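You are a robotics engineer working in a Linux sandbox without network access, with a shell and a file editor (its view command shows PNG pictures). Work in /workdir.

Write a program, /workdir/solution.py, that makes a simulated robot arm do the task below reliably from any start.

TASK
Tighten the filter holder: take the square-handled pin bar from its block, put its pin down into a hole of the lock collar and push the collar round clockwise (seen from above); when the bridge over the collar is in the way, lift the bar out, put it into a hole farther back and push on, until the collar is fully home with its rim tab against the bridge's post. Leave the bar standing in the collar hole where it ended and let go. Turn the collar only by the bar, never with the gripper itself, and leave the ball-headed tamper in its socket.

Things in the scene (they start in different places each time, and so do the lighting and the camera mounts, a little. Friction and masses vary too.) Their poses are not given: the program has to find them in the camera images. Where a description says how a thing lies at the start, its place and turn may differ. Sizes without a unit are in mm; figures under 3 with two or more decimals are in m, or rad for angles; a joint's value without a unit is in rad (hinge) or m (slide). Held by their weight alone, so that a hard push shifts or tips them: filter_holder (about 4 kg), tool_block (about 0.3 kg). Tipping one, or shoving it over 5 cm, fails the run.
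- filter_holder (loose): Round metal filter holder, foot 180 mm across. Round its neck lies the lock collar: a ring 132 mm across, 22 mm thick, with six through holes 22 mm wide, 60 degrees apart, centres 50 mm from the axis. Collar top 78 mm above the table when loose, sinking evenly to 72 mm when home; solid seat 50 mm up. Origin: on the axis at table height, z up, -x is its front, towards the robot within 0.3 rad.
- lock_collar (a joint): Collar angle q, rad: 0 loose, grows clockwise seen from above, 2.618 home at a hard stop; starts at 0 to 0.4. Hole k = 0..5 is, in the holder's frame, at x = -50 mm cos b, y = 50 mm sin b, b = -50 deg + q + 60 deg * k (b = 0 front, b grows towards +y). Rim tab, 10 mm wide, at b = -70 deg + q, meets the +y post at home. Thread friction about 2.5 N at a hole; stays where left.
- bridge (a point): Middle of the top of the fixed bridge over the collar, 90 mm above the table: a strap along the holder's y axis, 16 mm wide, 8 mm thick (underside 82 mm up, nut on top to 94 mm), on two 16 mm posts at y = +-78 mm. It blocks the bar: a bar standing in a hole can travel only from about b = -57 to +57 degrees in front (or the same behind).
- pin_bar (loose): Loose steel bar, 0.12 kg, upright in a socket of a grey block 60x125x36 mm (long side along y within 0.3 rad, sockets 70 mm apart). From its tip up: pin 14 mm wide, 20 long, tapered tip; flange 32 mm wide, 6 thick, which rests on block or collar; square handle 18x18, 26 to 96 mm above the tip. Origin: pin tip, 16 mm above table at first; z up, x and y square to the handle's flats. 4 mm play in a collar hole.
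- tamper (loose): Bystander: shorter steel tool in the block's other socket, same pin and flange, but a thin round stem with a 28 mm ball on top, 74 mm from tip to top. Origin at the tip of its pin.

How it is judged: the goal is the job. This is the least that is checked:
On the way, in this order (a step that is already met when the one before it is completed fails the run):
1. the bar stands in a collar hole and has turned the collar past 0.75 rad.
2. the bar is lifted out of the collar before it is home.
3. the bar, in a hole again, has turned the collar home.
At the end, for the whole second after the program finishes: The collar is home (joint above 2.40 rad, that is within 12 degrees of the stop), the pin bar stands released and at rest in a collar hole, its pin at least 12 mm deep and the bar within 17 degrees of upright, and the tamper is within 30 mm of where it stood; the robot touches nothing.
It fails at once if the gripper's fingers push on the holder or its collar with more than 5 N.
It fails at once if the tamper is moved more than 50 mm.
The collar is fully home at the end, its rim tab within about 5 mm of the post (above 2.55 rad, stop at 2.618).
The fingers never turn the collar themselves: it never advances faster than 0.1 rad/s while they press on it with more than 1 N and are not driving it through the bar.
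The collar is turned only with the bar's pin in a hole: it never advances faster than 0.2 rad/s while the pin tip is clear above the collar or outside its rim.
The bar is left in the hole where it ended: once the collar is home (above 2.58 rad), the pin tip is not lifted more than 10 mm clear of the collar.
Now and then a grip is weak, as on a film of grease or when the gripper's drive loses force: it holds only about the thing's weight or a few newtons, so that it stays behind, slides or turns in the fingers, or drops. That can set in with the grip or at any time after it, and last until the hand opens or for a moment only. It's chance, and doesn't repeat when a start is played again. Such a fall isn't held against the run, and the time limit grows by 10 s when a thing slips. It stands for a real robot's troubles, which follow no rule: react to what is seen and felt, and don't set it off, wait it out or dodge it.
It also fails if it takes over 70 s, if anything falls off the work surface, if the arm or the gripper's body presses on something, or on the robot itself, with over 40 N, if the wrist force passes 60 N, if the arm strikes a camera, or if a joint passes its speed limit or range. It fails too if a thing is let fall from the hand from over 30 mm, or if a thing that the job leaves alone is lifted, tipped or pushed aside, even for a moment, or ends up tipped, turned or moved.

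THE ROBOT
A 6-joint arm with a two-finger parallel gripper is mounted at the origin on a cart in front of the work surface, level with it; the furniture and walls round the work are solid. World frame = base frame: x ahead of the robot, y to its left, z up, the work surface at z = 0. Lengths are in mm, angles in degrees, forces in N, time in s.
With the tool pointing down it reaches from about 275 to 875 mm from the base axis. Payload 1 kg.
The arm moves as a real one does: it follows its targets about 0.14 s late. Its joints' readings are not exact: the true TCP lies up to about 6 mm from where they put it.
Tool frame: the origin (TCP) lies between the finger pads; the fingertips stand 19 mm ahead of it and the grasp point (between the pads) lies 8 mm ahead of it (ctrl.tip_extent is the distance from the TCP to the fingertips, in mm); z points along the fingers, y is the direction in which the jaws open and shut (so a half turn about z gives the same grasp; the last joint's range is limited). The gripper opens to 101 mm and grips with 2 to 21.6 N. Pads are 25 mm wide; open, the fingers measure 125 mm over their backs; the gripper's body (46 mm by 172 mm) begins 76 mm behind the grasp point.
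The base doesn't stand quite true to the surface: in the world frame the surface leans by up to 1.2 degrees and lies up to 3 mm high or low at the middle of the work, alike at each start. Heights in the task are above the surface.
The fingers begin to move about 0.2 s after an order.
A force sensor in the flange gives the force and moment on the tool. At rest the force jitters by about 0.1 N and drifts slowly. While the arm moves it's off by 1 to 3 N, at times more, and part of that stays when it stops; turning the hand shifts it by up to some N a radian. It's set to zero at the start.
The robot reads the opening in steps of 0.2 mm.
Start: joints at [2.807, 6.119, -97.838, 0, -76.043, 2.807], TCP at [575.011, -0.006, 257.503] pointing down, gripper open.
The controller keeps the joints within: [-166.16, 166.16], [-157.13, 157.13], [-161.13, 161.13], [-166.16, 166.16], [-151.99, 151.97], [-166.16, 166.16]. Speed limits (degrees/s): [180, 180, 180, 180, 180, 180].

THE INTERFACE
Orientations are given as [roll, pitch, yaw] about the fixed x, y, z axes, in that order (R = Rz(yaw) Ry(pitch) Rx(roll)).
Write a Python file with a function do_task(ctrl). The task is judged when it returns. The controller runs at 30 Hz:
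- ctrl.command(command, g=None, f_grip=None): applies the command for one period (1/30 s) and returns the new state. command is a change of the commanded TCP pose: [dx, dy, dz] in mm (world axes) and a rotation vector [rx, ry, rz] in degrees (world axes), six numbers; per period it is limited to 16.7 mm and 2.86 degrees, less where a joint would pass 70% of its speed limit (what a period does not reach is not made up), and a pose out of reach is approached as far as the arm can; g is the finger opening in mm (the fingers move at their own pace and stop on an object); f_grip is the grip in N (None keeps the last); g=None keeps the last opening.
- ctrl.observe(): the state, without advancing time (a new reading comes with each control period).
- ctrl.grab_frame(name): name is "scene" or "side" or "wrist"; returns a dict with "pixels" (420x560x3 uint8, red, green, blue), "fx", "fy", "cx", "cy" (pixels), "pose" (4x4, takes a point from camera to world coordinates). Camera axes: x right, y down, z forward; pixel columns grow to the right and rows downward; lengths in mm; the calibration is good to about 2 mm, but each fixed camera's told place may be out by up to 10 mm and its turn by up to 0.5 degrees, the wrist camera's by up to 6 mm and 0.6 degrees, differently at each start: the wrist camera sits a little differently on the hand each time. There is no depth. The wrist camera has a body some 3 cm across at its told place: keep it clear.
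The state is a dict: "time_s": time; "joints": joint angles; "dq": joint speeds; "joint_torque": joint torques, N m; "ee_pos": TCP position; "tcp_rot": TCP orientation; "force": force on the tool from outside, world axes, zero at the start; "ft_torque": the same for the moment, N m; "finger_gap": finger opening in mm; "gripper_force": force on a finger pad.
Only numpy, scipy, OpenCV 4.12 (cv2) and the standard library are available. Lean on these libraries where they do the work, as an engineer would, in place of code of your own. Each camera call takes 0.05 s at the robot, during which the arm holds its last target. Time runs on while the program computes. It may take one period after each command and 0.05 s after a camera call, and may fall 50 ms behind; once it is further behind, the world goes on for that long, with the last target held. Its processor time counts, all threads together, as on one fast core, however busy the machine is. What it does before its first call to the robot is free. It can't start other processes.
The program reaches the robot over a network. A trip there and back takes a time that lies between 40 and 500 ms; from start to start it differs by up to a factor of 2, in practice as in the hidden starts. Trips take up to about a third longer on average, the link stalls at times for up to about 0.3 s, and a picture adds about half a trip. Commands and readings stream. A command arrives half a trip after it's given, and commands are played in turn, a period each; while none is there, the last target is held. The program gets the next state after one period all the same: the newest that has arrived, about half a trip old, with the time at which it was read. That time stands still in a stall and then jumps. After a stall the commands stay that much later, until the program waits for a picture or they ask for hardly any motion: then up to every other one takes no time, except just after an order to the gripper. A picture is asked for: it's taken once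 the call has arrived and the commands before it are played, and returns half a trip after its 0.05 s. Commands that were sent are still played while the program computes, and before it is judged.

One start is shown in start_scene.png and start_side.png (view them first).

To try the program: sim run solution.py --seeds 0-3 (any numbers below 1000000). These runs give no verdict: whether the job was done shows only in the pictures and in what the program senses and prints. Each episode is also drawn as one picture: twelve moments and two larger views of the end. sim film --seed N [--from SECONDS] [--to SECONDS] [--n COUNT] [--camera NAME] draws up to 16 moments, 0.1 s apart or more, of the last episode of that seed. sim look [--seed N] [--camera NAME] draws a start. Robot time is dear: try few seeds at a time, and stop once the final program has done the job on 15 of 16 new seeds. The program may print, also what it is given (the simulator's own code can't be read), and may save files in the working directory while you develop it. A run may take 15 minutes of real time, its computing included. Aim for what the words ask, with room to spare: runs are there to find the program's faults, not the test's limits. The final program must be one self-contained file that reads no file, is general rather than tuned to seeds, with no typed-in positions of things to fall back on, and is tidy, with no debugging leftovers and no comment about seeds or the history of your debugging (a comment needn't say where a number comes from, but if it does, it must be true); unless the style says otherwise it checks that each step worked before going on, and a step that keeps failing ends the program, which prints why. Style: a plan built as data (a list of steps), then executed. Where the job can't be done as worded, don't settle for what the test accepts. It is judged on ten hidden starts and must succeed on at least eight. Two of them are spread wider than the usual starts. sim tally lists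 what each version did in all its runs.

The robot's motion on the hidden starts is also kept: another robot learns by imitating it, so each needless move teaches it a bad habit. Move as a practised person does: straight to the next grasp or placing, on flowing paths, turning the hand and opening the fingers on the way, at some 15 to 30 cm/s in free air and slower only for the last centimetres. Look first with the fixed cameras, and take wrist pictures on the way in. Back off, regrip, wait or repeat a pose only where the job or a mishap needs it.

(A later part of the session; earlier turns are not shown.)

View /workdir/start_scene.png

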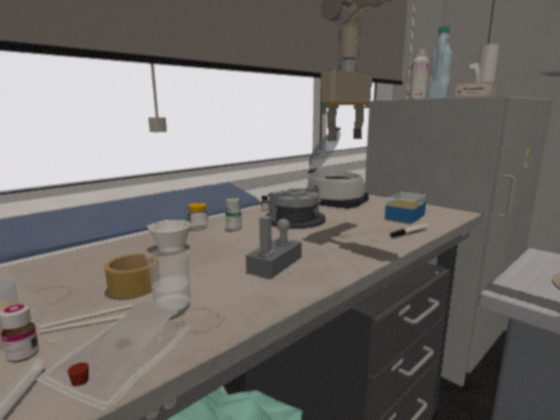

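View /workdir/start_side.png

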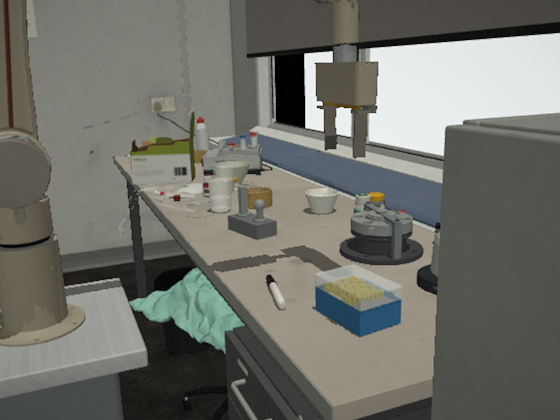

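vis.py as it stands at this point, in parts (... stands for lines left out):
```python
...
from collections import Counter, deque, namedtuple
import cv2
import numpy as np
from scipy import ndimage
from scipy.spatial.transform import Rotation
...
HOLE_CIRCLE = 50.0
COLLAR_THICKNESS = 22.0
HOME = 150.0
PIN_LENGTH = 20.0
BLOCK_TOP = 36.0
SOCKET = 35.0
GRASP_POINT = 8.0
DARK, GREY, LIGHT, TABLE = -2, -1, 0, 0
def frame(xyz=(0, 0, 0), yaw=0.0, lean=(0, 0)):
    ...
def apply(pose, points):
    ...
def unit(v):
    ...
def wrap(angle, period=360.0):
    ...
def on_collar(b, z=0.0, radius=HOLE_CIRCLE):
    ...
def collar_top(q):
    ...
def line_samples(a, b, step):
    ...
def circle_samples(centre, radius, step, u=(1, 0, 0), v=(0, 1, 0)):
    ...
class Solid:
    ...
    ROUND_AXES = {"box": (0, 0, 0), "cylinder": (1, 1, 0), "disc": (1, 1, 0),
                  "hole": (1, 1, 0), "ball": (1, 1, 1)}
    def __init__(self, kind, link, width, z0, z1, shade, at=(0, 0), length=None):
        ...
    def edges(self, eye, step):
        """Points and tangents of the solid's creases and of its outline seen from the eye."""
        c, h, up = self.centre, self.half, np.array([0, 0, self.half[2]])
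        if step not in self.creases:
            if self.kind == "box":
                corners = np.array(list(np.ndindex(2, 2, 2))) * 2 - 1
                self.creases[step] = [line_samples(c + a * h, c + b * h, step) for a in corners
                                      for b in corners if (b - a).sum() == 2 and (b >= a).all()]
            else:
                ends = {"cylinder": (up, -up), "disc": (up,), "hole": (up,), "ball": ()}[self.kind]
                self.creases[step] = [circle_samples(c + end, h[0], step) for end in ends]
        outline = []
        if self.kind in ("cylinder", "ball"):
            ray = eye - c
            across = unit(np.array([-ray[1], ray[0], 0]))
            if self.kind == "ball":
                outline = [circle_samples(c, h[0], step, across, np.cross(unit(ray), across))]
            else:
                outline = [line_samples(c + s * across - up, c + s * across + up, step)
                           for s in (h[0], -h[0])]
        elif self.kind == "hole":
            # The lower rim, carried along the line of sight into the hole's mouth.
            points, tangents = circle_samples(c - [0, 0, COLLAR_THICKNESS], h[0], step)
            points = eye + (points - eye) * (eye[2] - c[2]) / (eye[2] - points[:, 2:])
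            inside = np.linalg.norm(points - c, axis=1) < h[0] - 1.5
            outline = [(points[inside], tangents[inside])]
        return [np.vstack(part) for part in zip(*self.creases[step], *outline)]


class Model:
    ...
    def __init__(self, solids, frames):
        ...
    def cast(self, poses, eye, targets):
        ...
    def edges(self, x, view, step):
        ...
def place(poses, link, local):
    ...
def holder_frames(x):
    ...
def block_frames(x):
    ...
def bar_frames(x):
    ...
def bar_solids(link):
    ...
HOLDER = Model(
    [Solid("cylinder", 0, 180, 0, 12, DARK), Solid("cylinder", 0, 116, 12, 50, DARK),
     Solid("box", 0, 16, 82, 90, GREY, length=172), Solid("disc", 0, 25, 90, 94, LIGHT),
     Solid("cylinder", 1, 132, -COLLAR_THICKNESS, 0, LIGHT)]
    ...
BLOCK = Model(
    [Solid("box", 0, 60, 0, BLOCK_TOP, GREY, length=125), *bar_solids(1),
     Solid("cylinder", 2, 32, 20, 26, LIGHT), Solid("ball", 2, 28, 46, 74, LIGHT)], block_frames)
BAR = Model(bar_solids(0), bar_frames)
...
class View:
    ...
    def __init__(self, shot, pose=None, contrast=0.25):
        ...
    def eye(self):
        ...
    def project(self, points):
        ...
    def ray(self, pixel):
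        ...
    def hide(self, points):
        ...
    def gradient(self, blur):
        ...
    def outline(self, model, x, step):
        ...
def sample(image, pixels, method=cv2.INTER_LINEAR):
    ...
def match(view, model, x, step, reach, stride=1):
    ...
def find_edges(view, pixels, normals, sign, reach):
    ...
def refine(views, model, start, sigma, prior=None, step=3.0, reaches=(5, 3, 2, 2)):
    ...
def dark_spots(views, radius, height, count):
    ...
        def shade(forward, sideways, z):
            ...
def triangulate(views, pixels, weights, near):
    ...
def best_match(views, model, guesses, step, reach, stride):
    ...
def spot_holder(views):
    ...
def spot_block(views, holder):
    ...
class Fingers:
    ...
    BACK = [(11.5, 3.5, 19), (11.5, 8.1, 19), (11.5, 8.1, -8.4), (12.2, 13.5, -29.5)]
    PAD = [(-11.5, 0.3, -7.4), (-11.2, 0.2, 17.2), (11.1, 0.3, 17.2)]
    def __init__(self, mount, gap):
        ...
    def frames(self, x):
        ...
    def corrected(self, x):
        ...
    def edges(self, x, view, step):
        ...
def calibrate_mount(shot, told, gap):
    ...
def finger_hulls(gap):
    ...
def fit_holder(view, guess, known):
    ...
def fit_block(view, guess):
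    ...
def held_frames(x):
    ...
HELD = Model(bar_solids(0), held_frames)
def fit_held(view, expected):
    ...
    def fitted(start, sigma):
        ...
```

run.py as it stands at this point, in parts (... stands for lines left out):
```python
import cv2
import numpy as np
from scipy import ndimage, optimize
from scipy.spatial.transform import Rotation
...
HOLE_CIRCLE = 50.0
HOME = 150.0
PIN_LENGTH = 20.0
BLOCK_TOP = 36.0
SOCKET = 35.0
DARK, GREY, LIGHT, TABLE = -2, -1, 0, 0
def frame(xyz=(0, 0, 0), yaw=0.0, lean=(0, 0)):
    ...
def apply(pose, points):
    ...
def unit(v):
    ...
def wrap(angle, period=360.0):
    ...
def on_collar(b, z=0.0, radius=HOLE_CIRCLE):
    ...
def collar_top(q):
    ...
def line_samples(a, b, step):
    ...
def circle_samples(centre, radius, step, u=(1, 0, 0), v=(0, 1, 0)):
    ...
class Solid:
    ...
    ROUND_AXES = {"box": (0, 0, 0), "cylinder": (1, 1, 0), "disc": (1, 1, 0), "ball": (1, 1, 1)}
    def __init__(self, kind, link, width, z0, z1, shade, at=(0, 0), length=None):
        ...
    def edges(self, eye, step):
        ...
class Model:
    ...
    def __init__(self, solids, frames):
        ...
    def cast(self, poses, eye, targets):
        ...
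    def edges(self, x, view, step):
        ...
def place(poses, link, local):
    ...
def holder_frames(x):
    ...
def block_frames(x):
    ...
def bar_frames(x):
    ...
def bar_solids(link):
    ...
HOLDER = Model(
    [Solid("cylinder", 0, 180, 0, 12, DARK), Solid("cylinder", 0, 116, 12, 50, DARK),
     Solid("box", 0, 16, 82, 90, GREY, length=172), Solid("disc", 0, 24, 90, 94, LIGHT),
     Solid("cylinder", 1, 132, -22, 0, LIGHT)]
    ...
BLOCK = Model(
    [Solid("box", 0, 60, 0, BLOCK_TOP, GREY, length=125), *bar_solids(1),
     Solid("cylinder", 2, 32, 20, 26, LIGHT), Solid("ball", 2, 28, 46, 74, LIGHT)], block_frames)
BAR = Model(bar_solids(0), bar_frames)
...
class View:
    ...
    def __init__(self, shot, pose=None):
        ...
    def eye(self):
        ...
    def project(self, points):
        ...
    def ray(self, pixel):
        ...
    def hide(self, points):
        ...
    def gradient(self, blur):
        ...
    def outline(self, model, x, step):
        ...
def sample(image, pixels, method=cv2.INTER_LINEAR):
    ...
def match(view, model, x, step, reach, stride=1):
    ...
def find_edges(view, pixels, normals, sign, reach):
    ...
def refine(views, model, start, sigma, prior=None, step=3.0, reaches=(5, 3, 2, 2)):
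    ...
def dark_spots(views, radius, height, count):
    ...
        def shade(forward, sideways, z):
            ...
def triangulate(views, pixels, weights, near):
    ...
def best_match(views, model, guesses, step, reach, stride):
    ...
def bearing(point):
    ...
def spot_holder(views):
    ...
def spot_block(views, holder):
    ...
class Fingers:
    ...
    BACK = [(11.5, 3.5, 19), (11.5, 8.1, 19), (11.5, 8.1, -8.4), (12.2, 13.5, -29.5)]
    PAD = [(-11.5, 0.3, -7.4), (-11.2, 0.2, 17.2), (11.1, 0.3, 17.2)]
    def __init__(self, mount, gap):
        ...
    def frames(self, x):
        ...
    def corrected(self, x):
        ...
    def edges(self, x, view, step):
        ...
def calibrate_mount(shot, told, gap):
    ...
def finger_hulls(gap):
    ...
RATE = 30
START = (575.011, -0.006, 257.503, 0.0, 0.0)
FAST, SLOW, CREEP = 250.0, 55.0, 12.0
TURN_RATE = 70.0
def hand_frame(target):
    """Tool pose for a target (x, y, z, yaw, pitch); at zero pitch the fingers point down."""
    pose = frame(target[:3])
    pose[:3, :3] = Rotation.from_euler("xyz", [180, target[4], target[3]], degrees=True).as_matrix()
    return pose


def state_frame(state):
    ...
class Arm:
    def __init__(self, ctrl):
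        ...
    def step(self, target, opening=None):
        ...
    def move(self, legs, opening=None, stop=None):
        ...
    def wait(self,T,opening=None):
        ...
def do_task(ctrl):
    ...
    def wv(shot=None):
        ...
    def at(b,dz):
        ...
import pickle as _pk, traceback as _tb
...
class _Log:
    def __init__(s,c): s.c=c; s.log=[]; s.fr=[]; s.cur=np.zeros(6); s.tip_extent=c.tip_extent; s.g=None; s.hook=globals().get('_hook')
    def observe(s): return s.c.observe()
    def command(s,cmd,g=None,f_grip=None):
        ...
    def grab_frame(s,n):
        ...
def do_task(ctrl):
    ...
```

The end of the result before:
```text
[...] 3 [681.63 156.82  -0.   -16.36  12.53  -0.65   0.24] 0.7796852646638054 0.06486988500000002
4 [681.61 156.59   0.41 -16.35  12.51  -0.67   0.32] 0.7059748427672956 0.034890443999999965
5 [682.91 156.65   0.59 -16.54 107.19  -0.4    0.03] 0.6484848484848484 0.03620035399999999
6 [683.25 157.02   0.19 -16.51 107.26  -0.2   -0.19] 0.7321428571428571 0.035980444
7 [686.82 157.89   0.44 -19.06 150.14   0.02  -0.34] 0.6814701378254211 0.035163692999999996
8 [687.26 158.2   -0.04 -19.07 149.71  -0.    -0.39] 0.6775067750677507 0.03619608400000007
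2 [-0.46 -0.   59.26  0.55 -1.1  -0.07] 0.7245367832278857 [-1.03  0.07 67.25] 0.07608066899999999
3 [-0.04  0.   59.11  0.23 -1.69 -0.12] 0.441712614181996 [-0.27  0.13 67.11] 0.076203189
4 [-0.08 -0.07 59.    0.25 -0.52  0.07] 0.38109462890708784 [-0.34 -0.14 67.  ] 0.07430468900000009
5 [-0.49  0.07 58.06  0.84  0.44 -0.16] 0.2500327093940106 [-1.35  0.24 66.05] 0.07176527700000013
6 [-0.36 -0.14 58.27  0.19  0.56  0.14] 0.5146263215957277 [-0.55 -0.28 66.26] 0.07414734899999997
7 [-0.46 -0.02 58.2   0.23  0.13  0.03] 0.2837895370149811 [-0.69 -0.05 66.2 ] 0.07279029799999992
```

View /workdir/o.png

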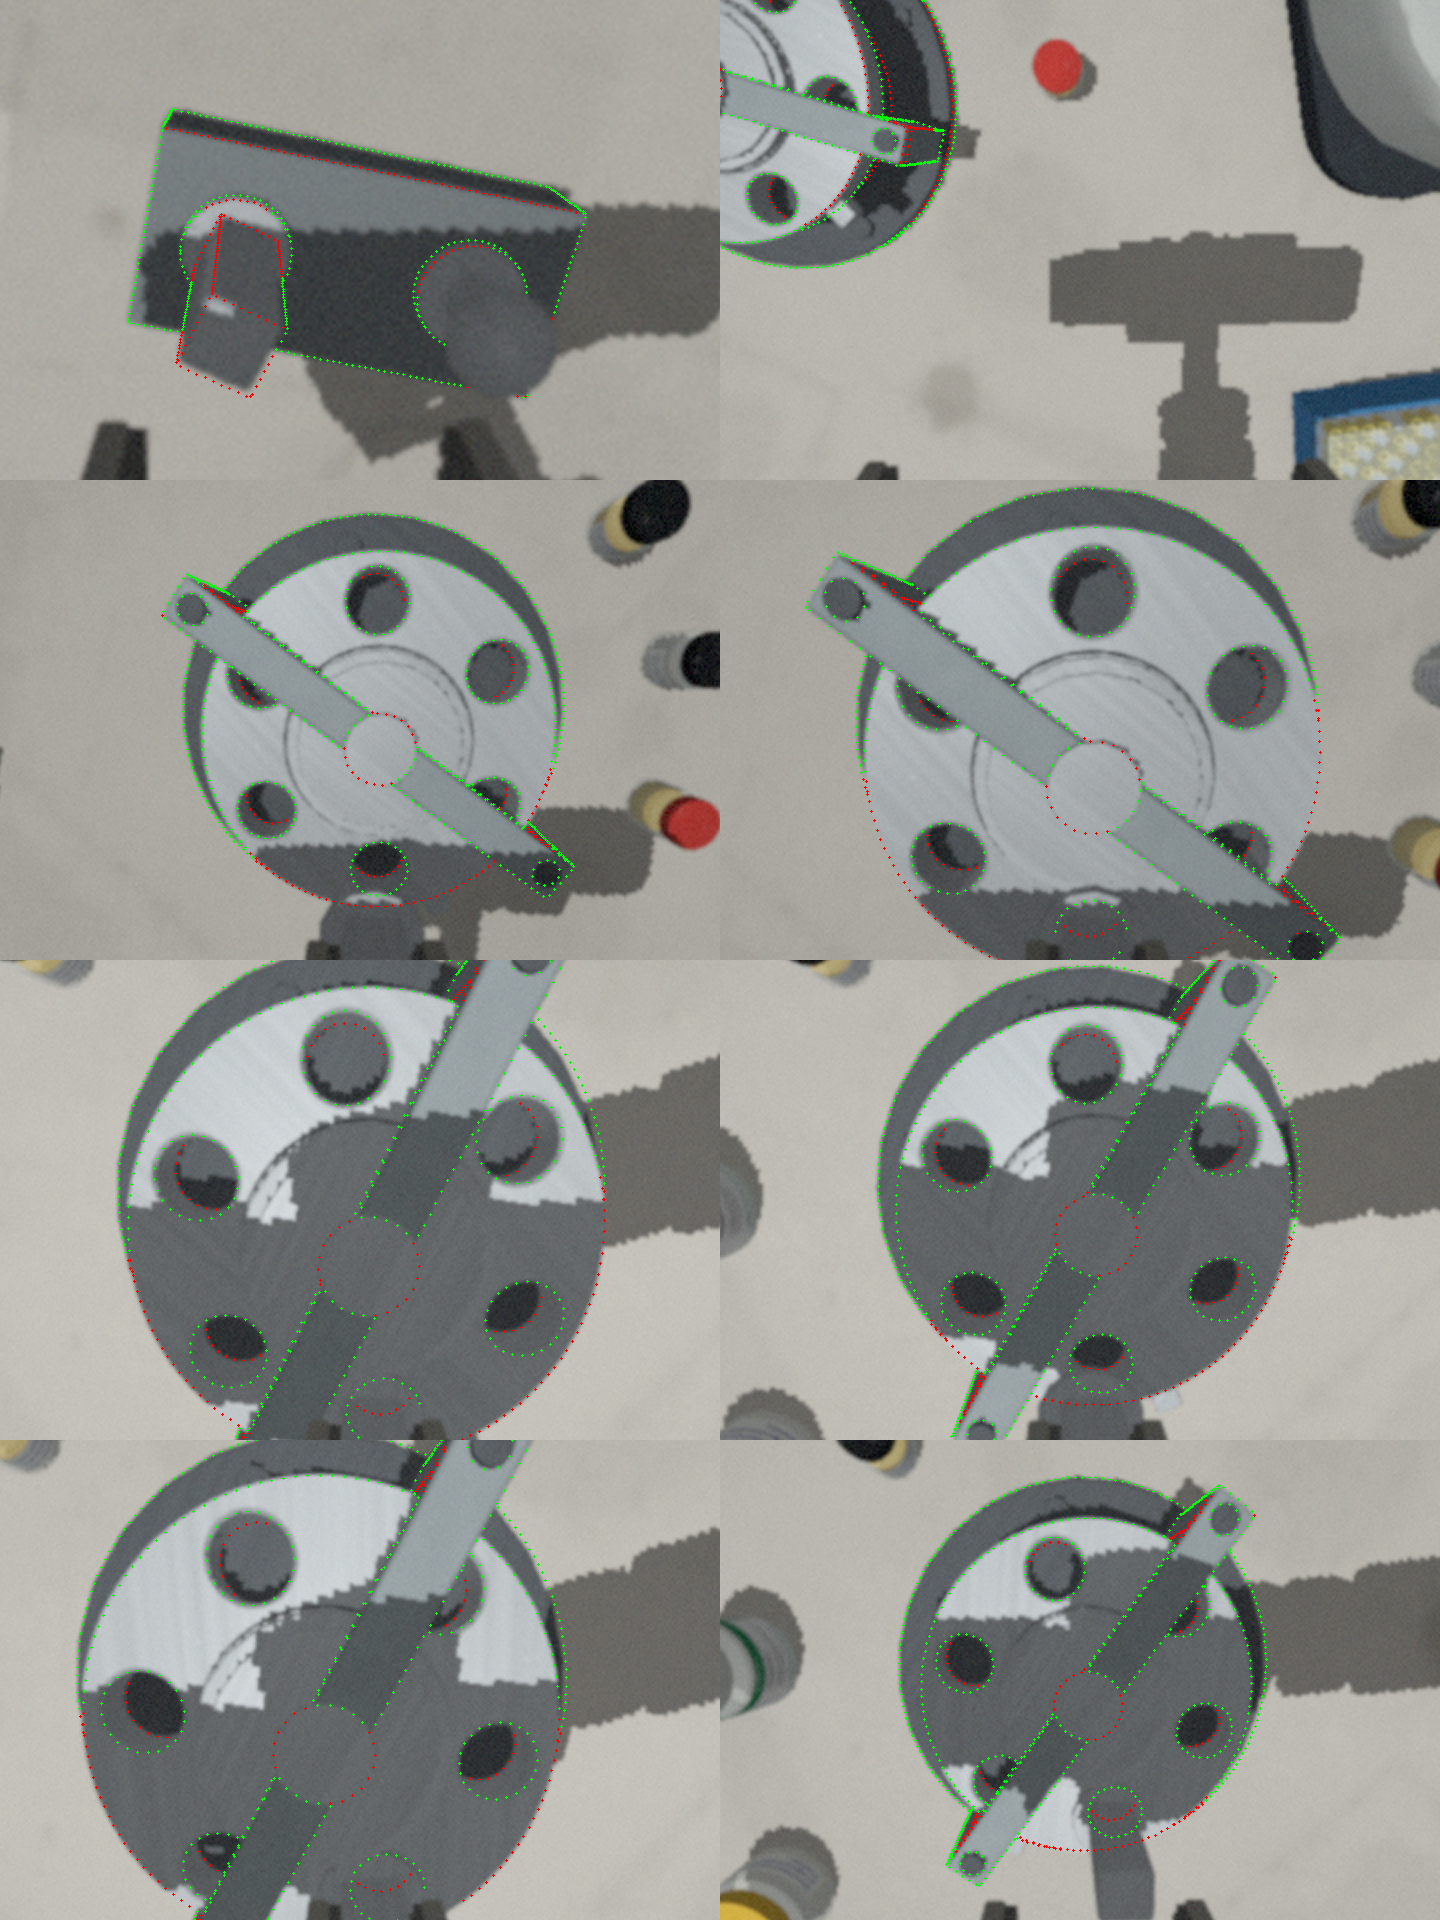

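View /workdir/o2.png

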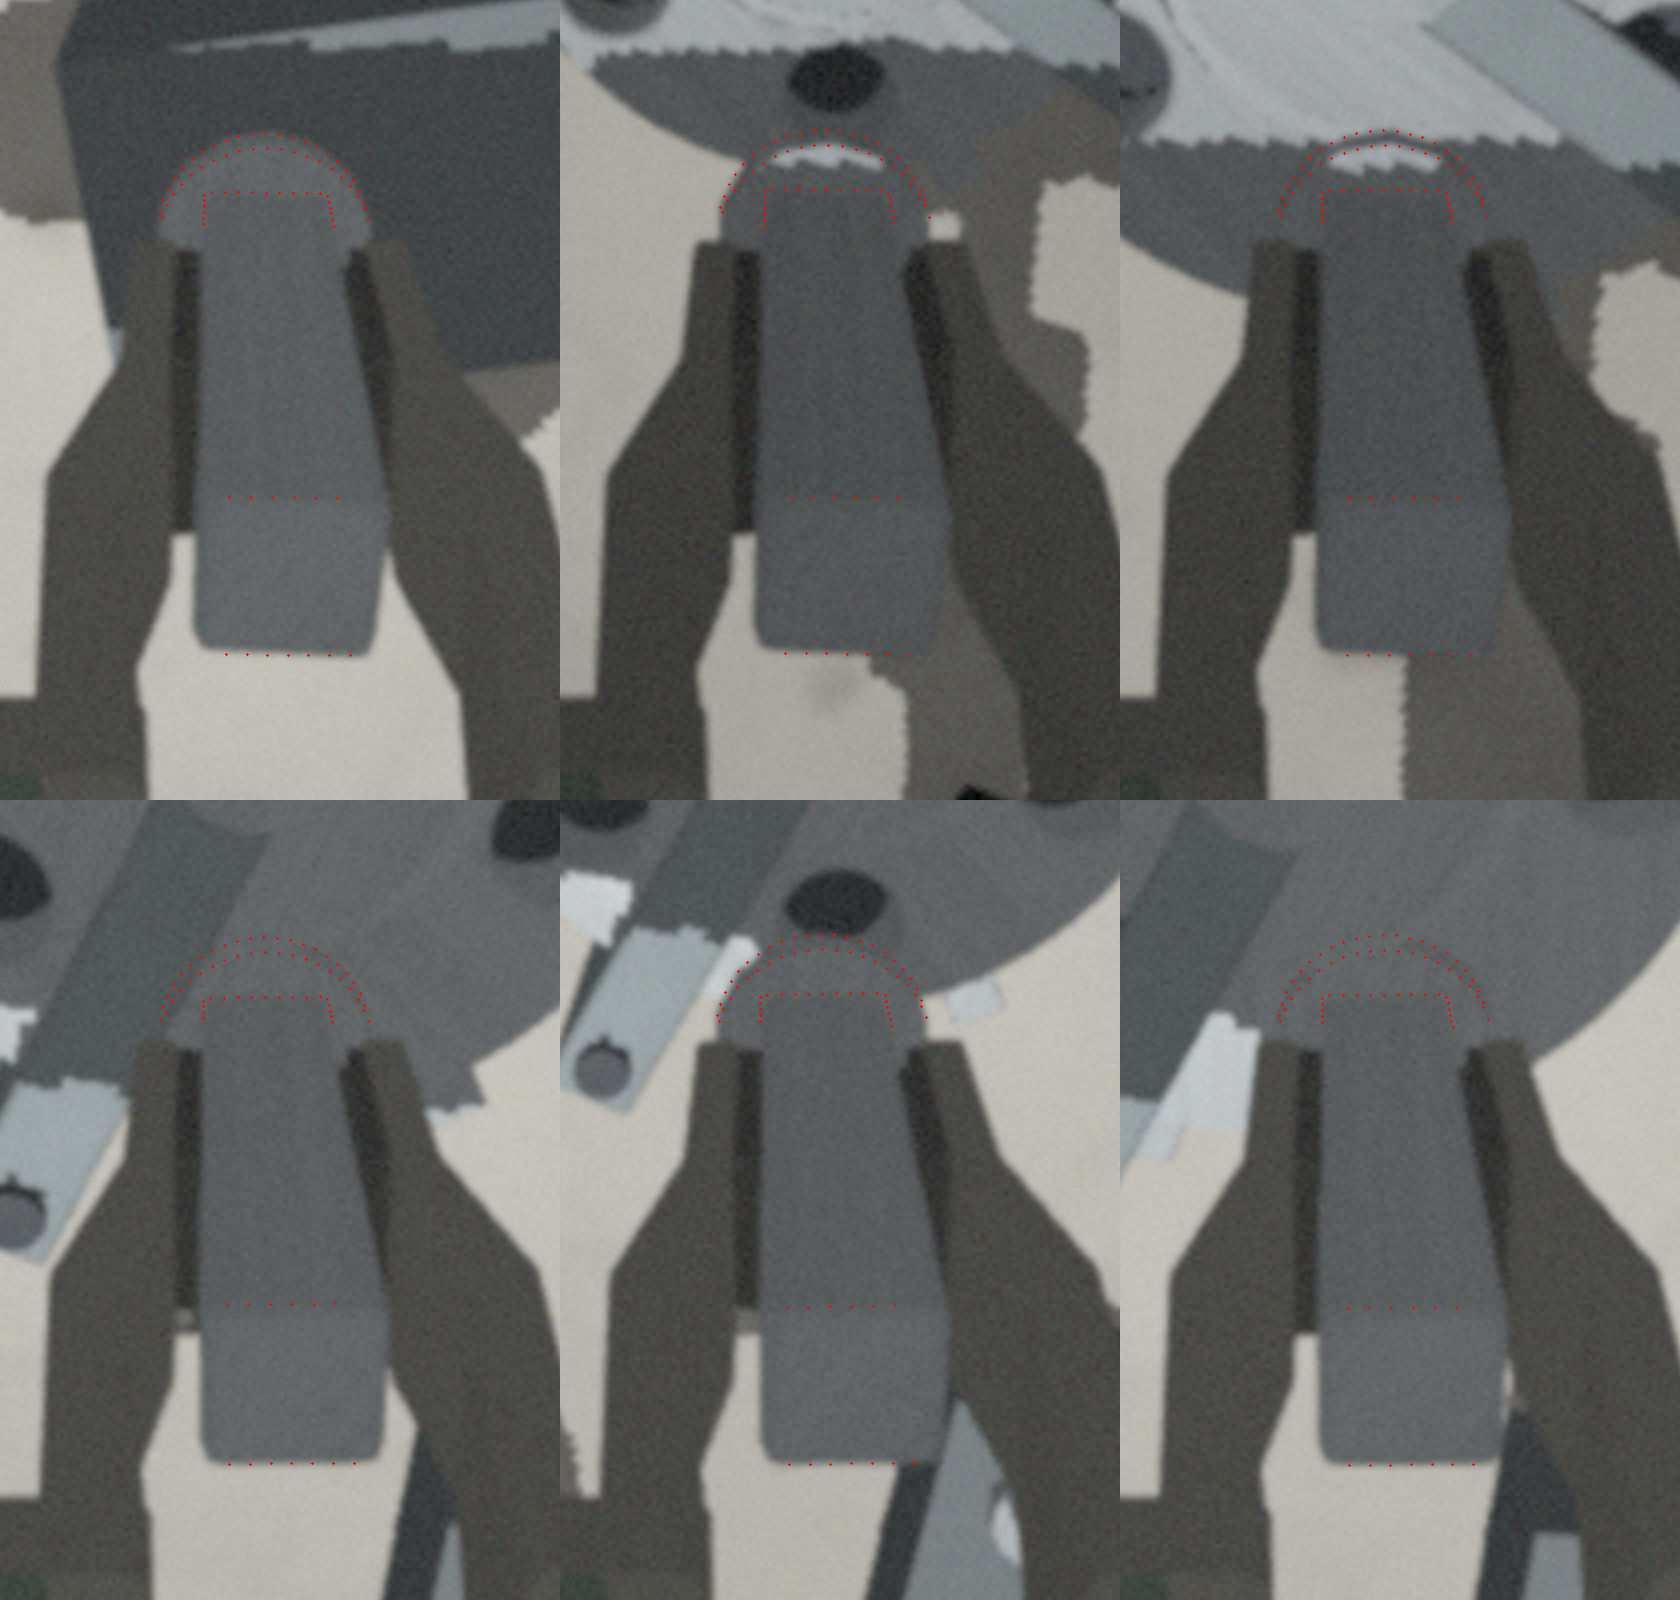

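```bash
cd /workdir; python3 - <<'E'
s=open('vis.py').read()
a=s.index('            ray = eye - c\n'); b=s.index('        elif self.kind == "hole"')
s=s[:a]+'''            ray = (eye - c) * self.ROUND_AXES[self.kind]
            across = unit(np.array([-ray[1], ray[0], 0]))
            share = min(h[0] ** 2 / (ray @ ray), 1)
            middle, radius = c + share * ray, h[0] * np.sqrt(1 - share)
            if self.kind == "ball":
                outline = [circle_samples(middle, radius, step, across, np.cross(unit(ray), across))]
            else:
                outline = [line_samples(middle + s * across - up, middle + s * across + up, step)
                           for s in (radius, -radius)]
'''+s[b:]
open('vis.py','w').write(s)
E
cat > act.py <<'E'


# ---------------------------------------------------------------- arm

RATE = 30
START = (575.011, -0.006, 257.503, 0.0, 0.0)  # commanded x, y, z, yaw, pitch at the start
FAST, BRISK, SLOW, CREEP = 270.0, 140.0, 60.0, 20.0
TURN_RATE = 72.0
GRIP = 21.0


class Mishap(Exception):
    """A step's check failed."""


def hand_frame(target):
    """Tool pose for a target (x, y, z, yaw, pitch); at zero pitch the fingers point down."""
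    pose = frame(target[:3])
    pose[:3, :3] = Rotation.from_euler("xyz", [180, target[4], target[3]], degrees=True).as_matrix()
    return pose


class Arm:
    """Streams straight legs through a smoothing window, so that they join into one flowing path."""
    WINDOW = np.hanning(13)[1:-1] / np.hanning(13).sum()

    def __init__(self, ctrl):
        self.ctrl = ctrl
        self.state = ctrl.observe()
        self.sent = np.array(START)
        self.path = deque([self.sent] * len(self.WINDOW), len(self.WINDOW))
        self.opening = None
        self.unloaded = []
        self.bias = np.zeros(4)

    @property
    def goal(self):
        return self.path[-1]

    @property
    def gap(self):
        return self.state["finger_gap"]

    @property
    def pose(self):
        pose = frame(self.state["ee_pos"])
        pose[:3, :3] = Rotation.from_euler("xyz", self.state["tcp_rot"], degrees=True).as_matrix()
        return pose

    def bias_terms(self):
        """The force sensor's offset turns with the hand; these terms span its level part."""
        yaw = np.radians(self.state["tcp_rot"][2])
        return np.array([[np.cos(yaw) - 1, -np.sin(yaw), 1, 0], [np.sin(yaw), np.cos(yaw) - 1, 0, 1]])

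    def note_unloaded(self):
        self.unloaded.append(np.column_stack([self.bias_terms(), self.state["force"][:2]]))

    def fit_bias(self):
        rows = np.vstack(self.unloaded + [0.3 * np.eye(4, 5)])
        self.bias = np.linalg.lstsq(rows[:, :4], rows[:, 4], rcond=None)[0]

    @property
    def side_force(self):
        return np.linalg.norm(self.state["force"][:2] - self.bias_terms() @ self.bias)

    def tick(self, goal, watch=None):
        self.path.append(np.array(goal, float))
        target = self.WINDOW @ np.array(self.path)
        turn = Rotation.from_matrix(hand_frame(target)[:3, :3] @ hand_frame(self.sent)[:3, :3].T)
        self.state = self.ctrl.command([*(target - self.sent)[:3], *turn.as_rotvec(degrees=True)],
                                       g=self.opening, f_grip=None if self.opening is None else GRIP)
        self.sent, self.opening = target, None
        if watch:
            watch()

    def glide(self, goal, speed, watch=None):
        start, change = self.goal, np.asarray(goal) - self.goal
        seconds = max(np.linalg.norm(change[:3]) / speed, np.linalg.norm(change[3:]) / TURN_RATE)
        count = max(1, int(np.ceil(seconds * RATE)))
        for i in range(1, count + 1):
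            self.tick(start + change * i / count, watch)

    def settle(self, watch=None):
        while np.abs(self.sent - self.goal).max() > 0.02:
            self.tick(self.goal, watch)

    def wait_for(self, condition, seconds):
        for _ in range(int(seconds * RATE)):
            self.tick(self.goal)
            if condition():
                return True
        return False

    def open(self, opening):
        self.opening = opening
        if not self.wait_for(lambda: self.gap > min(opening - 2, 27), 2.5):
            raise Mishap("the fingers did not open")

    def close(self):
        """Close until the fingers stand still on something, or on nothing."""
        self.opening = 0
        readings = {}

        def stopped():
            readings[self.state["time_s"]] = self.gap
            last = list(readings.values())[-3:]
            return len(last) == 3 and last[-1] < 27 and np.ptp(last) < 0.5

        self.wait_for(stopped, 2.5)

    def picture(self, name):
        self.settle()
        shot = self.ctrl.grab_frame(name)
        self.state = self.ctrl.observe()
        return shot


# ---------------------------------------------------------------- job

TOLD_MOUNT = frame((80.18, -3.51, -129.02), 90.03, (0, 0))
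TOLD_MOUNT[:3, :3] = Rotation.from_euler("xyz", [-17.55, -0.01, 90.03], degrees=True).as_matrix()
GRIP_HEIGHT = 58.0  # of the pads' middle above the pin's tip
OPENING = 48.0
PIN_CIRCLE = 52.3  # a little outside the holes' centres, so that the flange clears the neck
AT_BRIDGE = 55.0  # commanded bearing that ends the first stroke
LEAD = 7.5  # by which the commanded bearing leads the hole: the pin's play and the arm's give
PRESS = 3.0  # commanded past that at the stop
CHANGE_HOLE = 80.0  # collar angle from which the next hole back is well clear of the bridge
HOME_ENOUGH = 148.3
MAX_FAILURES = 4

Step = namedtuple("Step", "name action arguments", defaults=[()])


class Job:
    """What is known of the scene, and the steps that change it."""

    def __init__(self, ctrl):
        self.arm = Arm(ctrl)
        self.mount = self.holder = self.block = None
        self.holder_known = False
        self.where = "unknown"  # the bar: unknown, socket, standing, hand, hole, lost or left
        self.bar = None  # its pose while it stands free
        self.held = None  # its pose in the hand, as for held_frames
        self.hole = None  # the hole it is in or over
        self.slipped = False
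        self.past_stop = 0.0

    # -- the plan

    def plan(self):
        """The steps from the present state to the end of the job."""
        if self.where == "unknown":
            return [Step("find the holder and the block", self.survey)]
        if self.where == "lost":
            return [Step("find the dropped bar", self.search)]
        hole = self.hole if self.where in ("hand", "hole") else self.useful_hole()
        steps = []
        if self.where == "socket":
            steps += [Step("look at the bar", self.look_at_block)]
        if self.where in ("socket", "standing"):
            steps += [Step("take the bar", self.grasp), Step("carry it over a hole", self.carry, (hole,))]
        if self.where != "hole":
            steps += [Step("put the pin in", self.insert, (hole,))]
        if self.slipped:
            steps += [Step("grip the bar afresh", self.regrip)]
        if hole == 0 and self.q < CHANGE_HOLE:
            steps += [Step("push to the bridge", self.push_to_bridge)]
        if hole == 0:
            steps += [Step("lift the bar out", self.lift_out),
                      Step("put the pin in farther back", self.insert, (-1,))]
        if self.q < HOME_ENOUGH:
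            steps += [Step("push home", self.push_home)]
        return steps + [Step("let go", self.let_go)]

    # -- geometry

    @property
    def q(self):
        return self.holder[4]

    def useful_hole(self):
        return 0 if self.q < CHANGE_HOLE else -1

    def bearing(self, hole):
        return -50 + self.q + 60 * hole

    def tip(self):
        """Where the pin's tip is once the arm has reached its goal."""
        return (hand_frame(self.arm.goal) @ held_frames(self.held)[0])[:3, 3]

    def holding(self, tip, yaw):
        """Hand target that holds the bar upright with its tip at a point."""
        pitch = -self.held[3] if abs(self.held[3]) > 3 else 0.0
        offset = (hand_frame([0, 0, 0, yaw, pitch]) @ held_frames(self.held)[0])[:3, 3]
        return np.array([*(tip - offset), yaw, pitch])

    def over_collar(self, b, height, q=None, radius=PIN_CIRCLE):
        """Hand target for the pin's tip at a bearing and a height above the collar, the jaws
        square to the way round."""
        tip = on_collar(b, collar_top(self.q if q is None else q) + height, radius)
        return self.holding(apply(holder_frames(self.holder)[0], tip), self.holder[3] - b)

    def raised(self, height):
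        return self.arm.goal + [0, 0, height, 0, 0]

    # -- looking

    def wrist_views(self, shot=None):
        """A wrist picture without the fingers, posed in the world and in the tool frame."""
        shot = shot or self.arm.picture("wrist")
        hand = shot["pose"] @ np.linalg.inv(TOLD_MOUNT)
        world, tool = View(shot, hand @ self.mount, 0.1), View(shot, self.mount, 0.1)
        for hull in finger_hulls(self.arm.gap):
            tool.hide(hull)
        world.free = tool.free.copy()
        return world, tool

    def update_holder(self, view):
        holder, share = fit_holder(view, self.holder, self.holder_known)
        if share < 0.4 and self.holder_known:
            holder, share = fit_holder(view, self.holder, False)
        log("holder", holder, share)
        if share < 0.4:
            raise Mishap("the holder is not where it was expected")
        self.holder, self.holder_known = holder, True

    def look_with_bar(self):
        """Measure the bar in the hand and the collar; note whether the bar has moved in the grip."""
        world, tool = self.wrist_views()
        self.check_hold()
        held, score = fit_held(tool, self.held)
        log("held", held, score, self.arm.gap, self.arm.state["gripper_force"])
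        self.held = held
        self.slipped |= abs(held[2] - GRIP_HEIGHT) > 6 or abs(held[3]) > 5
        corners = [(x, y, z) for z, r in ((20, 15), (96, 9)) for x in (-r, r) for y in (-r, r)]
        world.hide(apply(world.pose @ np.linalg.inv(self.mount) @ held_frames(held)[0], corners))
        self.update_holder(world)

    def check_hold(self):
        if self.arm.gap < 14:
            self.where = "lost"
            raise Mishap("the bar left the fingers")

    # -- steps

    def survey(self):
        views = [View(self.arm.picture(name)) for name in ("scene", "side")]
        shot = self.arm.picture("wrist")
        self.mount, share = calibrate_mount(shot, TOLD_MOUNT, self.arm.gap)
        self.holder, holder_score = spot_holder(views)
        self.block, block_score = spot_block(views, self.holder)[0]
        log("survey", share, self.holder, holder_score, self.block, block_score)
        if share < 0.5 or min(holder_score, block_score) < 0.2:
            raise Mishap("the fingers, the holder or the block could not be made out")
        holder, share = fit_holder(self.wrist_views(shot)[0], self.holder, False)
        log("holder", holder, share)
        if share > 0.45 and np.linalg.norm(holder[:3] - self.holder[:3]) < 35:
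            self.holder = holder
        self.where = "socket"

    def look_at_block(self):
        tip = block_frames(self.block)[1][:3, 3]
        self.arm.opening = OPENING
        self.arm.glide([*tip[:2], tip[2] + 160, self.block[3], 0], FAST, self.arm.note_unloaded)
        block, share = fit_block(self.wrist_views()[0], self.block)
        log("block", block, share)
        if share < 0.45:
            raise Mishap("the block is not where it was expected")
        self.block, self.bar = block, block_frames(block)[1]

    def grasp(self):
        arm, tip = self.arm, self.bar[:3, 3]
        flats = np.degrees(np.arctan2(self.bar[1, 0], self.bar[0, 0]))
        yaw = arm.goal[3] + wrap(flats - arm.goal[3], 90)
        for height, speed in ((62, BRISK), (12, BRISK), (0, SLOW)):
            arm.glide([*tip[:2], tip[2] + GRIP_HEIGHT + GRASP_POINT + height, yaw, 0], speed)
        arm.settle()
        arm.close()
        log("grasp", arm.gap, arm.state["gripper_force"], arm.state["force"])
        if not 16 < arm.gap < 21:
            arm.open(OPENING)
            arm.glide(self.raised(90), BRISK)
            raise Mishap("the handle did not come flat between the pads")
        self.held, self.slipped = np.array([0, 0, GRIP_HEIGHT, 0, 0, 0.0]), False

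    def carry(self, hole):
        def watch():
            self.check_hold()
            self.arm.note_unloaded()

        arm, start = self.arm, self.tip()
        self.where, self.hole = "hand", hole
        goal = self.over_collar(self.bearing(hole), 36)
        clear = self.holding([*start[:2], max(105, start[2] + 55)], arm.goal[3])
        arm.glide(self.raised(18), BRISK, watch)
        arm.glide(clear, FAST, watch)
        arm.glide([*(0.8 * clear + 0.2 * goal)[:2], goal[2] + 14, *(0.8 * clear + 0.2 * goal)[3:]], FAST, watch)
        arm.glide(goal, FAST, watch)
        arm.settle(watch)
        self.look_with_bar()
        if self.slipped:
            raise Mishap("the bar moved in the grip")

    def insert(self, hole):
        arm, b = self.arm, self.bearing(hole)
        self.hole = hole
        arm.fit_bias()
        resting = arm.state["force"][2]

        def watch():
            self.check_hold()
            if arm.state["force"][2] - resting > 11:
                arm.glide(self.over_collar(b, 20), BRISK)
                self.look_with_bar()
                raise Mishap("the pin did not enter the hole")

        arm.glide(self.over_collar(b, 13), BRISK, watch)
        arm.glide(self.over_collar(b, 4), BRISK, watch)
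        arm.glide(self.over_collar(b, 0.7 - PIN_LENGTH), SLOW, watch)
        arm.settle(watch)
        self.where = "hole"

    def regrip(self):
        """Stand the bar in its hole, let go and take it again at the proper height."""
        arm, b = self.arm, self.bearing(self.hole)
        arm.glide(self.over_collar(b, -PIN_LENGTH), SLOW)
        arm.settle()
        arm.open(36)
        self.held, self.slipped = np.array([0, 0, GRIP_HEIGHT, 0, 0, 0.0]), False
        arm.glide(self.over_collar(b, -PIN_LENGTH), BRISK)
        arm.settle()
        arm.close()
        self.check_hold()

    def sweep(self, end, slow_from=np.inf):
        """Push the pin round to a commanded bearing, the hand turning and sinking with the collar."""
        arm, b = self.arm, self.bearing(self.hole)
        offset = self.q - b

        def watch():
            self.check_hold()
            if arm.gap > 21.5 or arm.side_force > 14:
                self.slipped |= arm.gap > 21.5
                reached = self.holder[3] - arm.state["tcp_rot"][2]
                self.holder[4] = max(self.q, reached + offset - LEAD)
                self.look_with_bar()
                arm.glide(self.over_collar(self.bearing(self.hole), 0.7 - PIN_LENGTH), SLOW)
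                raise Mishap("the push met too much resistance or the grip gave way")

        while b < end:
            b = min(end, b + np.degrees((CREEP if b > slow_from else SLOW) / PIN_CIRCLE / RATE))
            arm.tick(self.over_collar(b, 0.7 - PIN_LENGTH, min(b + offset - LEAD, HOME)), watch)
        self.holder[4] = min(end + offset - LEAD, HOME)

    def push_to_bridge(self):
        self.sweep(AT_BRIDGE)
        self.arm.settle(self.check_hold)

    def lift_out(self):
        arm, b = self.arm, self.bearing(self.hole) + 1.5
        arm.glide(self.over_collar(b, 4 - PIN_LENGTH), SLOW, self.check_hold)
        arm.glide(self.over_collar(b, 17), BRISK, self.check_hold)
        self.where = "hand"
        self.look_with_bar()
        if self.slipped:
            raise Mishap("the bar moved in the grip")
        if self.q < CHANGE_HOLE:
            raise Mishap("the collar did not follow the bar")

    def push_home(self):
        at_home = self.bearing(self.hole) + HOME - self.q
        self.sweep(at_home + LEAD + PRESS + self.past_stop, at_home + LEAD - 2)
        self.arm.settle(self.check_hold)
        self.look_with_bar()
        log("home", self.arm.side_force, self.arm.state["force"], self.arm.state["ee_pos"] - self.arm.goal[:3])
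        if self.q < HOME_ENOUGH:
            self.past_stop = min(self.past_stop + 3, 6)
            raise Mishap("the collar stopped short of home")

    def let_go(self):
        arm = self.arm
        arm.glide(self.over_collar(self.bearing(self.hole) + 1, -PIN_LENGTH), SLOW)
        arm.settle()
        arm.open(40)
        arm.glide(self.raised(80), BRISK)
        self.where = "left"
        world = self.wrist_views()[0]
        self.update_holder(world)
        tip = apply(holder_frames(self.holder)[0], on_collar(self.bearing(self.hole), collar_top(self.q) - PIN_LENGTH))
        bar, share = refine([world], BAR, [*tip, arm.goal[3], 0, 0], [3, 3, 3, 4, 2, 2], step=2, reaches=(8, 5, 3, 2))
        log("END", self.q, bar[:3] - tip, bar[4:], share)

    def search(self):
        self.arm.opening = 100
        self.arm.glide(self.raised(70), FAST)
        for name in ("scene", "side", "wrist"):
            self.arm.picture(name)
        raise Mishap("no")


def do_task(ctrl):
    job, failures = Job(ctrl), Counter()
    while job.where != "left":
        for step in job.plan():
            try:
                log("STEP", step.name, job.arm.state["time_s"])
                step.action(*step.arguments)
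            except Mishap as mishap:
                print(f"{step.name}: {mishap}")
                failures[step.name] += 1
                if failures[step.name] >= (1 if job.where == "lost" and step.name.startswith("find") else MAX_FAILURES):
                    print(f"Giving up: the step '{step.name}' keeps failing.")
                    job.arm.settle()
                    return
                break
E
cat >> wrap.py <<'E'
def log(*a): print(*[round(float(x),2) if isinstance(x,(float,np.floating)) else x for x in a])
E
cat vis.py act.py wrap.py > run.py; sim run run.py --seeds 0-3
```

```text
seed 0: ran (20.06 s, 1.19 s of it while the program computed)
  peaks (forces smoothed over 0.04 s; joint_speed as a share of its limit): {'wrist_N': 5.97, 'joint_speed': 0.41}
  printed:
    STEP find the holder and the block 0.0
    survey 0.99 [680.04 145.74   0.   -20.    12.     0.     0.  ] 0.4 [568.92 384.44  -0.     0.     1.     0.     0.     0.  ] 0.44
    holder [682.59 157.63   1.86 -16.73  12.26  -0.31  -0.38] 0.7
    STEP look at the bar 1.05
    block [573.27 393.04  -2.78   2.9    1.   -13.6   -0.18   0.39] 0.85
    STEP take the bar 3.9
    grasp 17.98 20.97 [ 1.85 -0.15  0.66]
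    STEP carry it over a hole 5.93
    held [-0.12 -0.07 58.7   0.33 -0.12 -0.07] 0.42 17.98 20.97
    holder [681.65 156.81  -0.   -16.41  12.47  -0.66   0.25] 0.78
    STEP put the pin in 8.28
    STEP push to the bridge 9.45
    STEP lift the bar out 11.19
    held [-0.48 -0.08 58.86  0.3  -0.95 -0.07] 0.49 17.98 20.97
    holder [682.94 157.     0.31 -16.47  95.8   -0.34   0.  ] 0.72
    STEP put the pin in farther back 12.32
    STEP push home 14.18
    held [-0.69 -0.19 59.04  0.58 -0.66  0.15] 0.26 17.98 20.99
    holder [682.88 157.14   0.3  -16.47 149.69  -0.09  -0.14] 0.71
    home 4.34 [ 2.54 -9.43  1.62] [-3.41 -2.81 -1.37]
    STEP let go 16.01
    holder [683.31 157.59  -0.13 -16.53 149.82  -0.02  -0.25] 0.68
    END 149.82 [ 0.57  3.21 -4.61] [-0.88 -0.57] 0.7
    d/r16782_432.pkl
seed 1: ran (18.49 s, 1.22 s of it while the program computed)
  peaks (forces smoothed over 0.04 s; joint_speed as a share of its limit): {'wrist_N': 15.84, 'joint_speed': 0.49}
  printed:
    STEP find the holder and the block 0.0
    survey 0.85 [675.03 114.03  -0.    20.    12.     0.     0.  ] 0.4 [506.57 269.69  -0.   -25.    -1.     0.     0.     0.  ] 0.47
    holder [665.2  121.69   0.66  15.78   9.28   0.04  -0.32] 0.74
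    STEP look at the bar 0.72
    block [497.58 277.88  -1.24 -23.28  -1.     0.57  -0.99  -0.15] 0.78
    STEP take the bar 2.88
    grasp 17.82 20.98 [-2.42 -0.7   0.65]
    STEP carry it over a hole 4.89
    held [ 0.32 -0.12 59.77  0.19  0.32  0.19] 0.82 17.82 20.98
    holder [664.98 119.06   0.38  15.79   9.34  -0.92   0.1 ] 0.85
    STEP put the pin in 7.1
    STEP push to the bridge 8.27
    STEP lift the bar out 10.02
    held [-0.17 -0.21 60.04  0.35  0.69  0.22] 0.73 17.82 20.98
    holder [665.76 120.32   0.88  15.69  93.71  -0.54   0.23] 0.73
    STEP put the pin in farther back 11.06
    STEP push home 12.94
    held [-0.2  -0.05 60.67 -0.41  1.3  -0.31] 0.81 17.98 21.05
    holder [665.69 120.54   0.93  15.75 150.1   -0.21   0.25] 0.75
    home 7.4 [-9.6  -4.8  14.09] [ 0.1  -4.84  8.96]
    STEP let go 14.66
    holder [665.56 120.99   0.44  15.82 150.11  -0.12   0.21] 0.76
    END 150.11 [-4.72  6.05 -1.1 ] [5.47 3.87] 0.3
    d/r69423_411.pkl
seed 2: ran (19.2 s, 1.18 s of it while the program computed)
  peaks (forces smoothed over 0.04 s; joint_speed as a share of its limit): {'wrist_N': 5.66, 'joint_speed': 0.42}
  printed:
    STEP find the holder and the block 0.0
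    survey 0.99 [529.26  99.94   0.   -10.    12.     0.     0.  ] 0.42 [580.57 314.74  -0.     0.     1.     0.     0.     0.  ] 0.4
    holder [526.23  90.9    0.2  -13.5   15.82  -0.46  -0.05] 0.71
    STEP look at the bar 0.84
    block [583.45 308.78  -1.84  -2.05   1.    -1.01  -0.6    0.22] 0.71
    STEP take the bar 3.36
    grasp 19.14 20.99 [-0.43 -0.2   0.27]
    STEP carry it over a hole 5.37
    held [-0.54  0.07 58.68  0.19 -2.24 -0.02] 0.77 19.14 20.99
    holder [525.82  89.95  -0.13 -13.64  15.82  -0.95   0.1 ] 0.74
    STEP put the pin in 7.62
    STEP push to the bridge 8.76
    STEP lift the bar out 10.44
    held [-0.84  0.06 58.68  0.3  -3.16 -0.02] 0.73 19.14 20.99
    holder [526.65  90.19   0.28 -13.68  95.44  -0.69   0.02] 0.68
    STEP put the pin in farther back 11.55
    STEP push home 13.38
    held [-0.97  0.01 58.69  0.5  -4.75 -0.02] 0.51 19.14 21.02
    holder [526.56  90.33   0.18 -13.8  149.01  -0.41  -0.04] 0.67
    home 3.47 [-5.82 -3.68  1.29] [-3.28 -2.71 -1.5 ]
    STEP let go 15.13
    holder [526.9   90.67  -0.05 -13.68 149.97  -0.36  -0.13] 0.7
    END 149.97 [-0.    2.25 -0.92] [-1.08  0.01] 0.71
    d/r95588_416.pkl
seed 3: ran (20.36 s, 1.19 s of it while the program computed)
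  peaks (forces smoothed over 0.04 s; joint_speed as a share of its limit): {'wrist_N': 6.02, 'joint_speed': 0.43}
  printed:
    STEP find the holder and the block 0.0
    survey 0.99 [519.22  99.97   0.     0.    12.     0.     0.  ] 0.46 [429.84 423.38  -0.     0.     1.     0.     0.     0.  ] 0.49
    holder [511.07 104.4    0.06   2.94  14.66   0.15   0.09] 0.71
    STEP look at the bar 0.86
    block [421.18 425.11  -4.78   2.14   1.    -1.14  -0.55   0.32] 0.83
    STEP take the bar 3.9
    grasp 17.98 20.94 [ 0.09 -0.33 -0.42]
    STEP carry it over a hole 5.96
    held [ 0.17 -0.06 59.29  0.28  0.4   0.09] 0.5 17.82 20.94
    holder [510.91 102.42  -0.8    3.11  15.    -0.74   0.41] 0.75
    STEP put the pin in 8.6
    STEP push to the bridge 9.73
    STEP lift the bar out 11.44
    held [ 0.34  0.04 59.03  0.36 -0.28  0.  ] 0.45 17.82 20.94
    holder [512.1  103.31  -0.56   3.02  94.84  -0.42   0.21] 0.74
    STEP put the pin in farther back 12.54
    STEP push home 14.41
    held [-0.18 -0.14 59.53  0.41 -0.33  0.33] 0.3 17.98 20.97
    holder [512.12 103.33  -0.77   2.97 149.89  -0.18   0.08] 0.66
    home 4.79 [-0.93 -6.74 -1.29] [-2.58 -3.77 -1.72]
    STEP let go 16.35
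    holder [512.21 103.72  -1.05   2.94 149.8   -0.09   0.04] 0.66
    END 149.8 [-0.85  4.03 -4.09] [-0.11 -0.4 ] 0.8
    d/r2479_447.pkl
seed 0 drawn, picture: /workdir/pics/film_26_0.png
seed 1 drawn, picture: /workdir/pics/film_26_1.png
seed 2 drawn, picture: /workdir/pics/film_26_2.png
seed 3 drawn, picture: /workdir/pics/film_26_3.png
4 run
```

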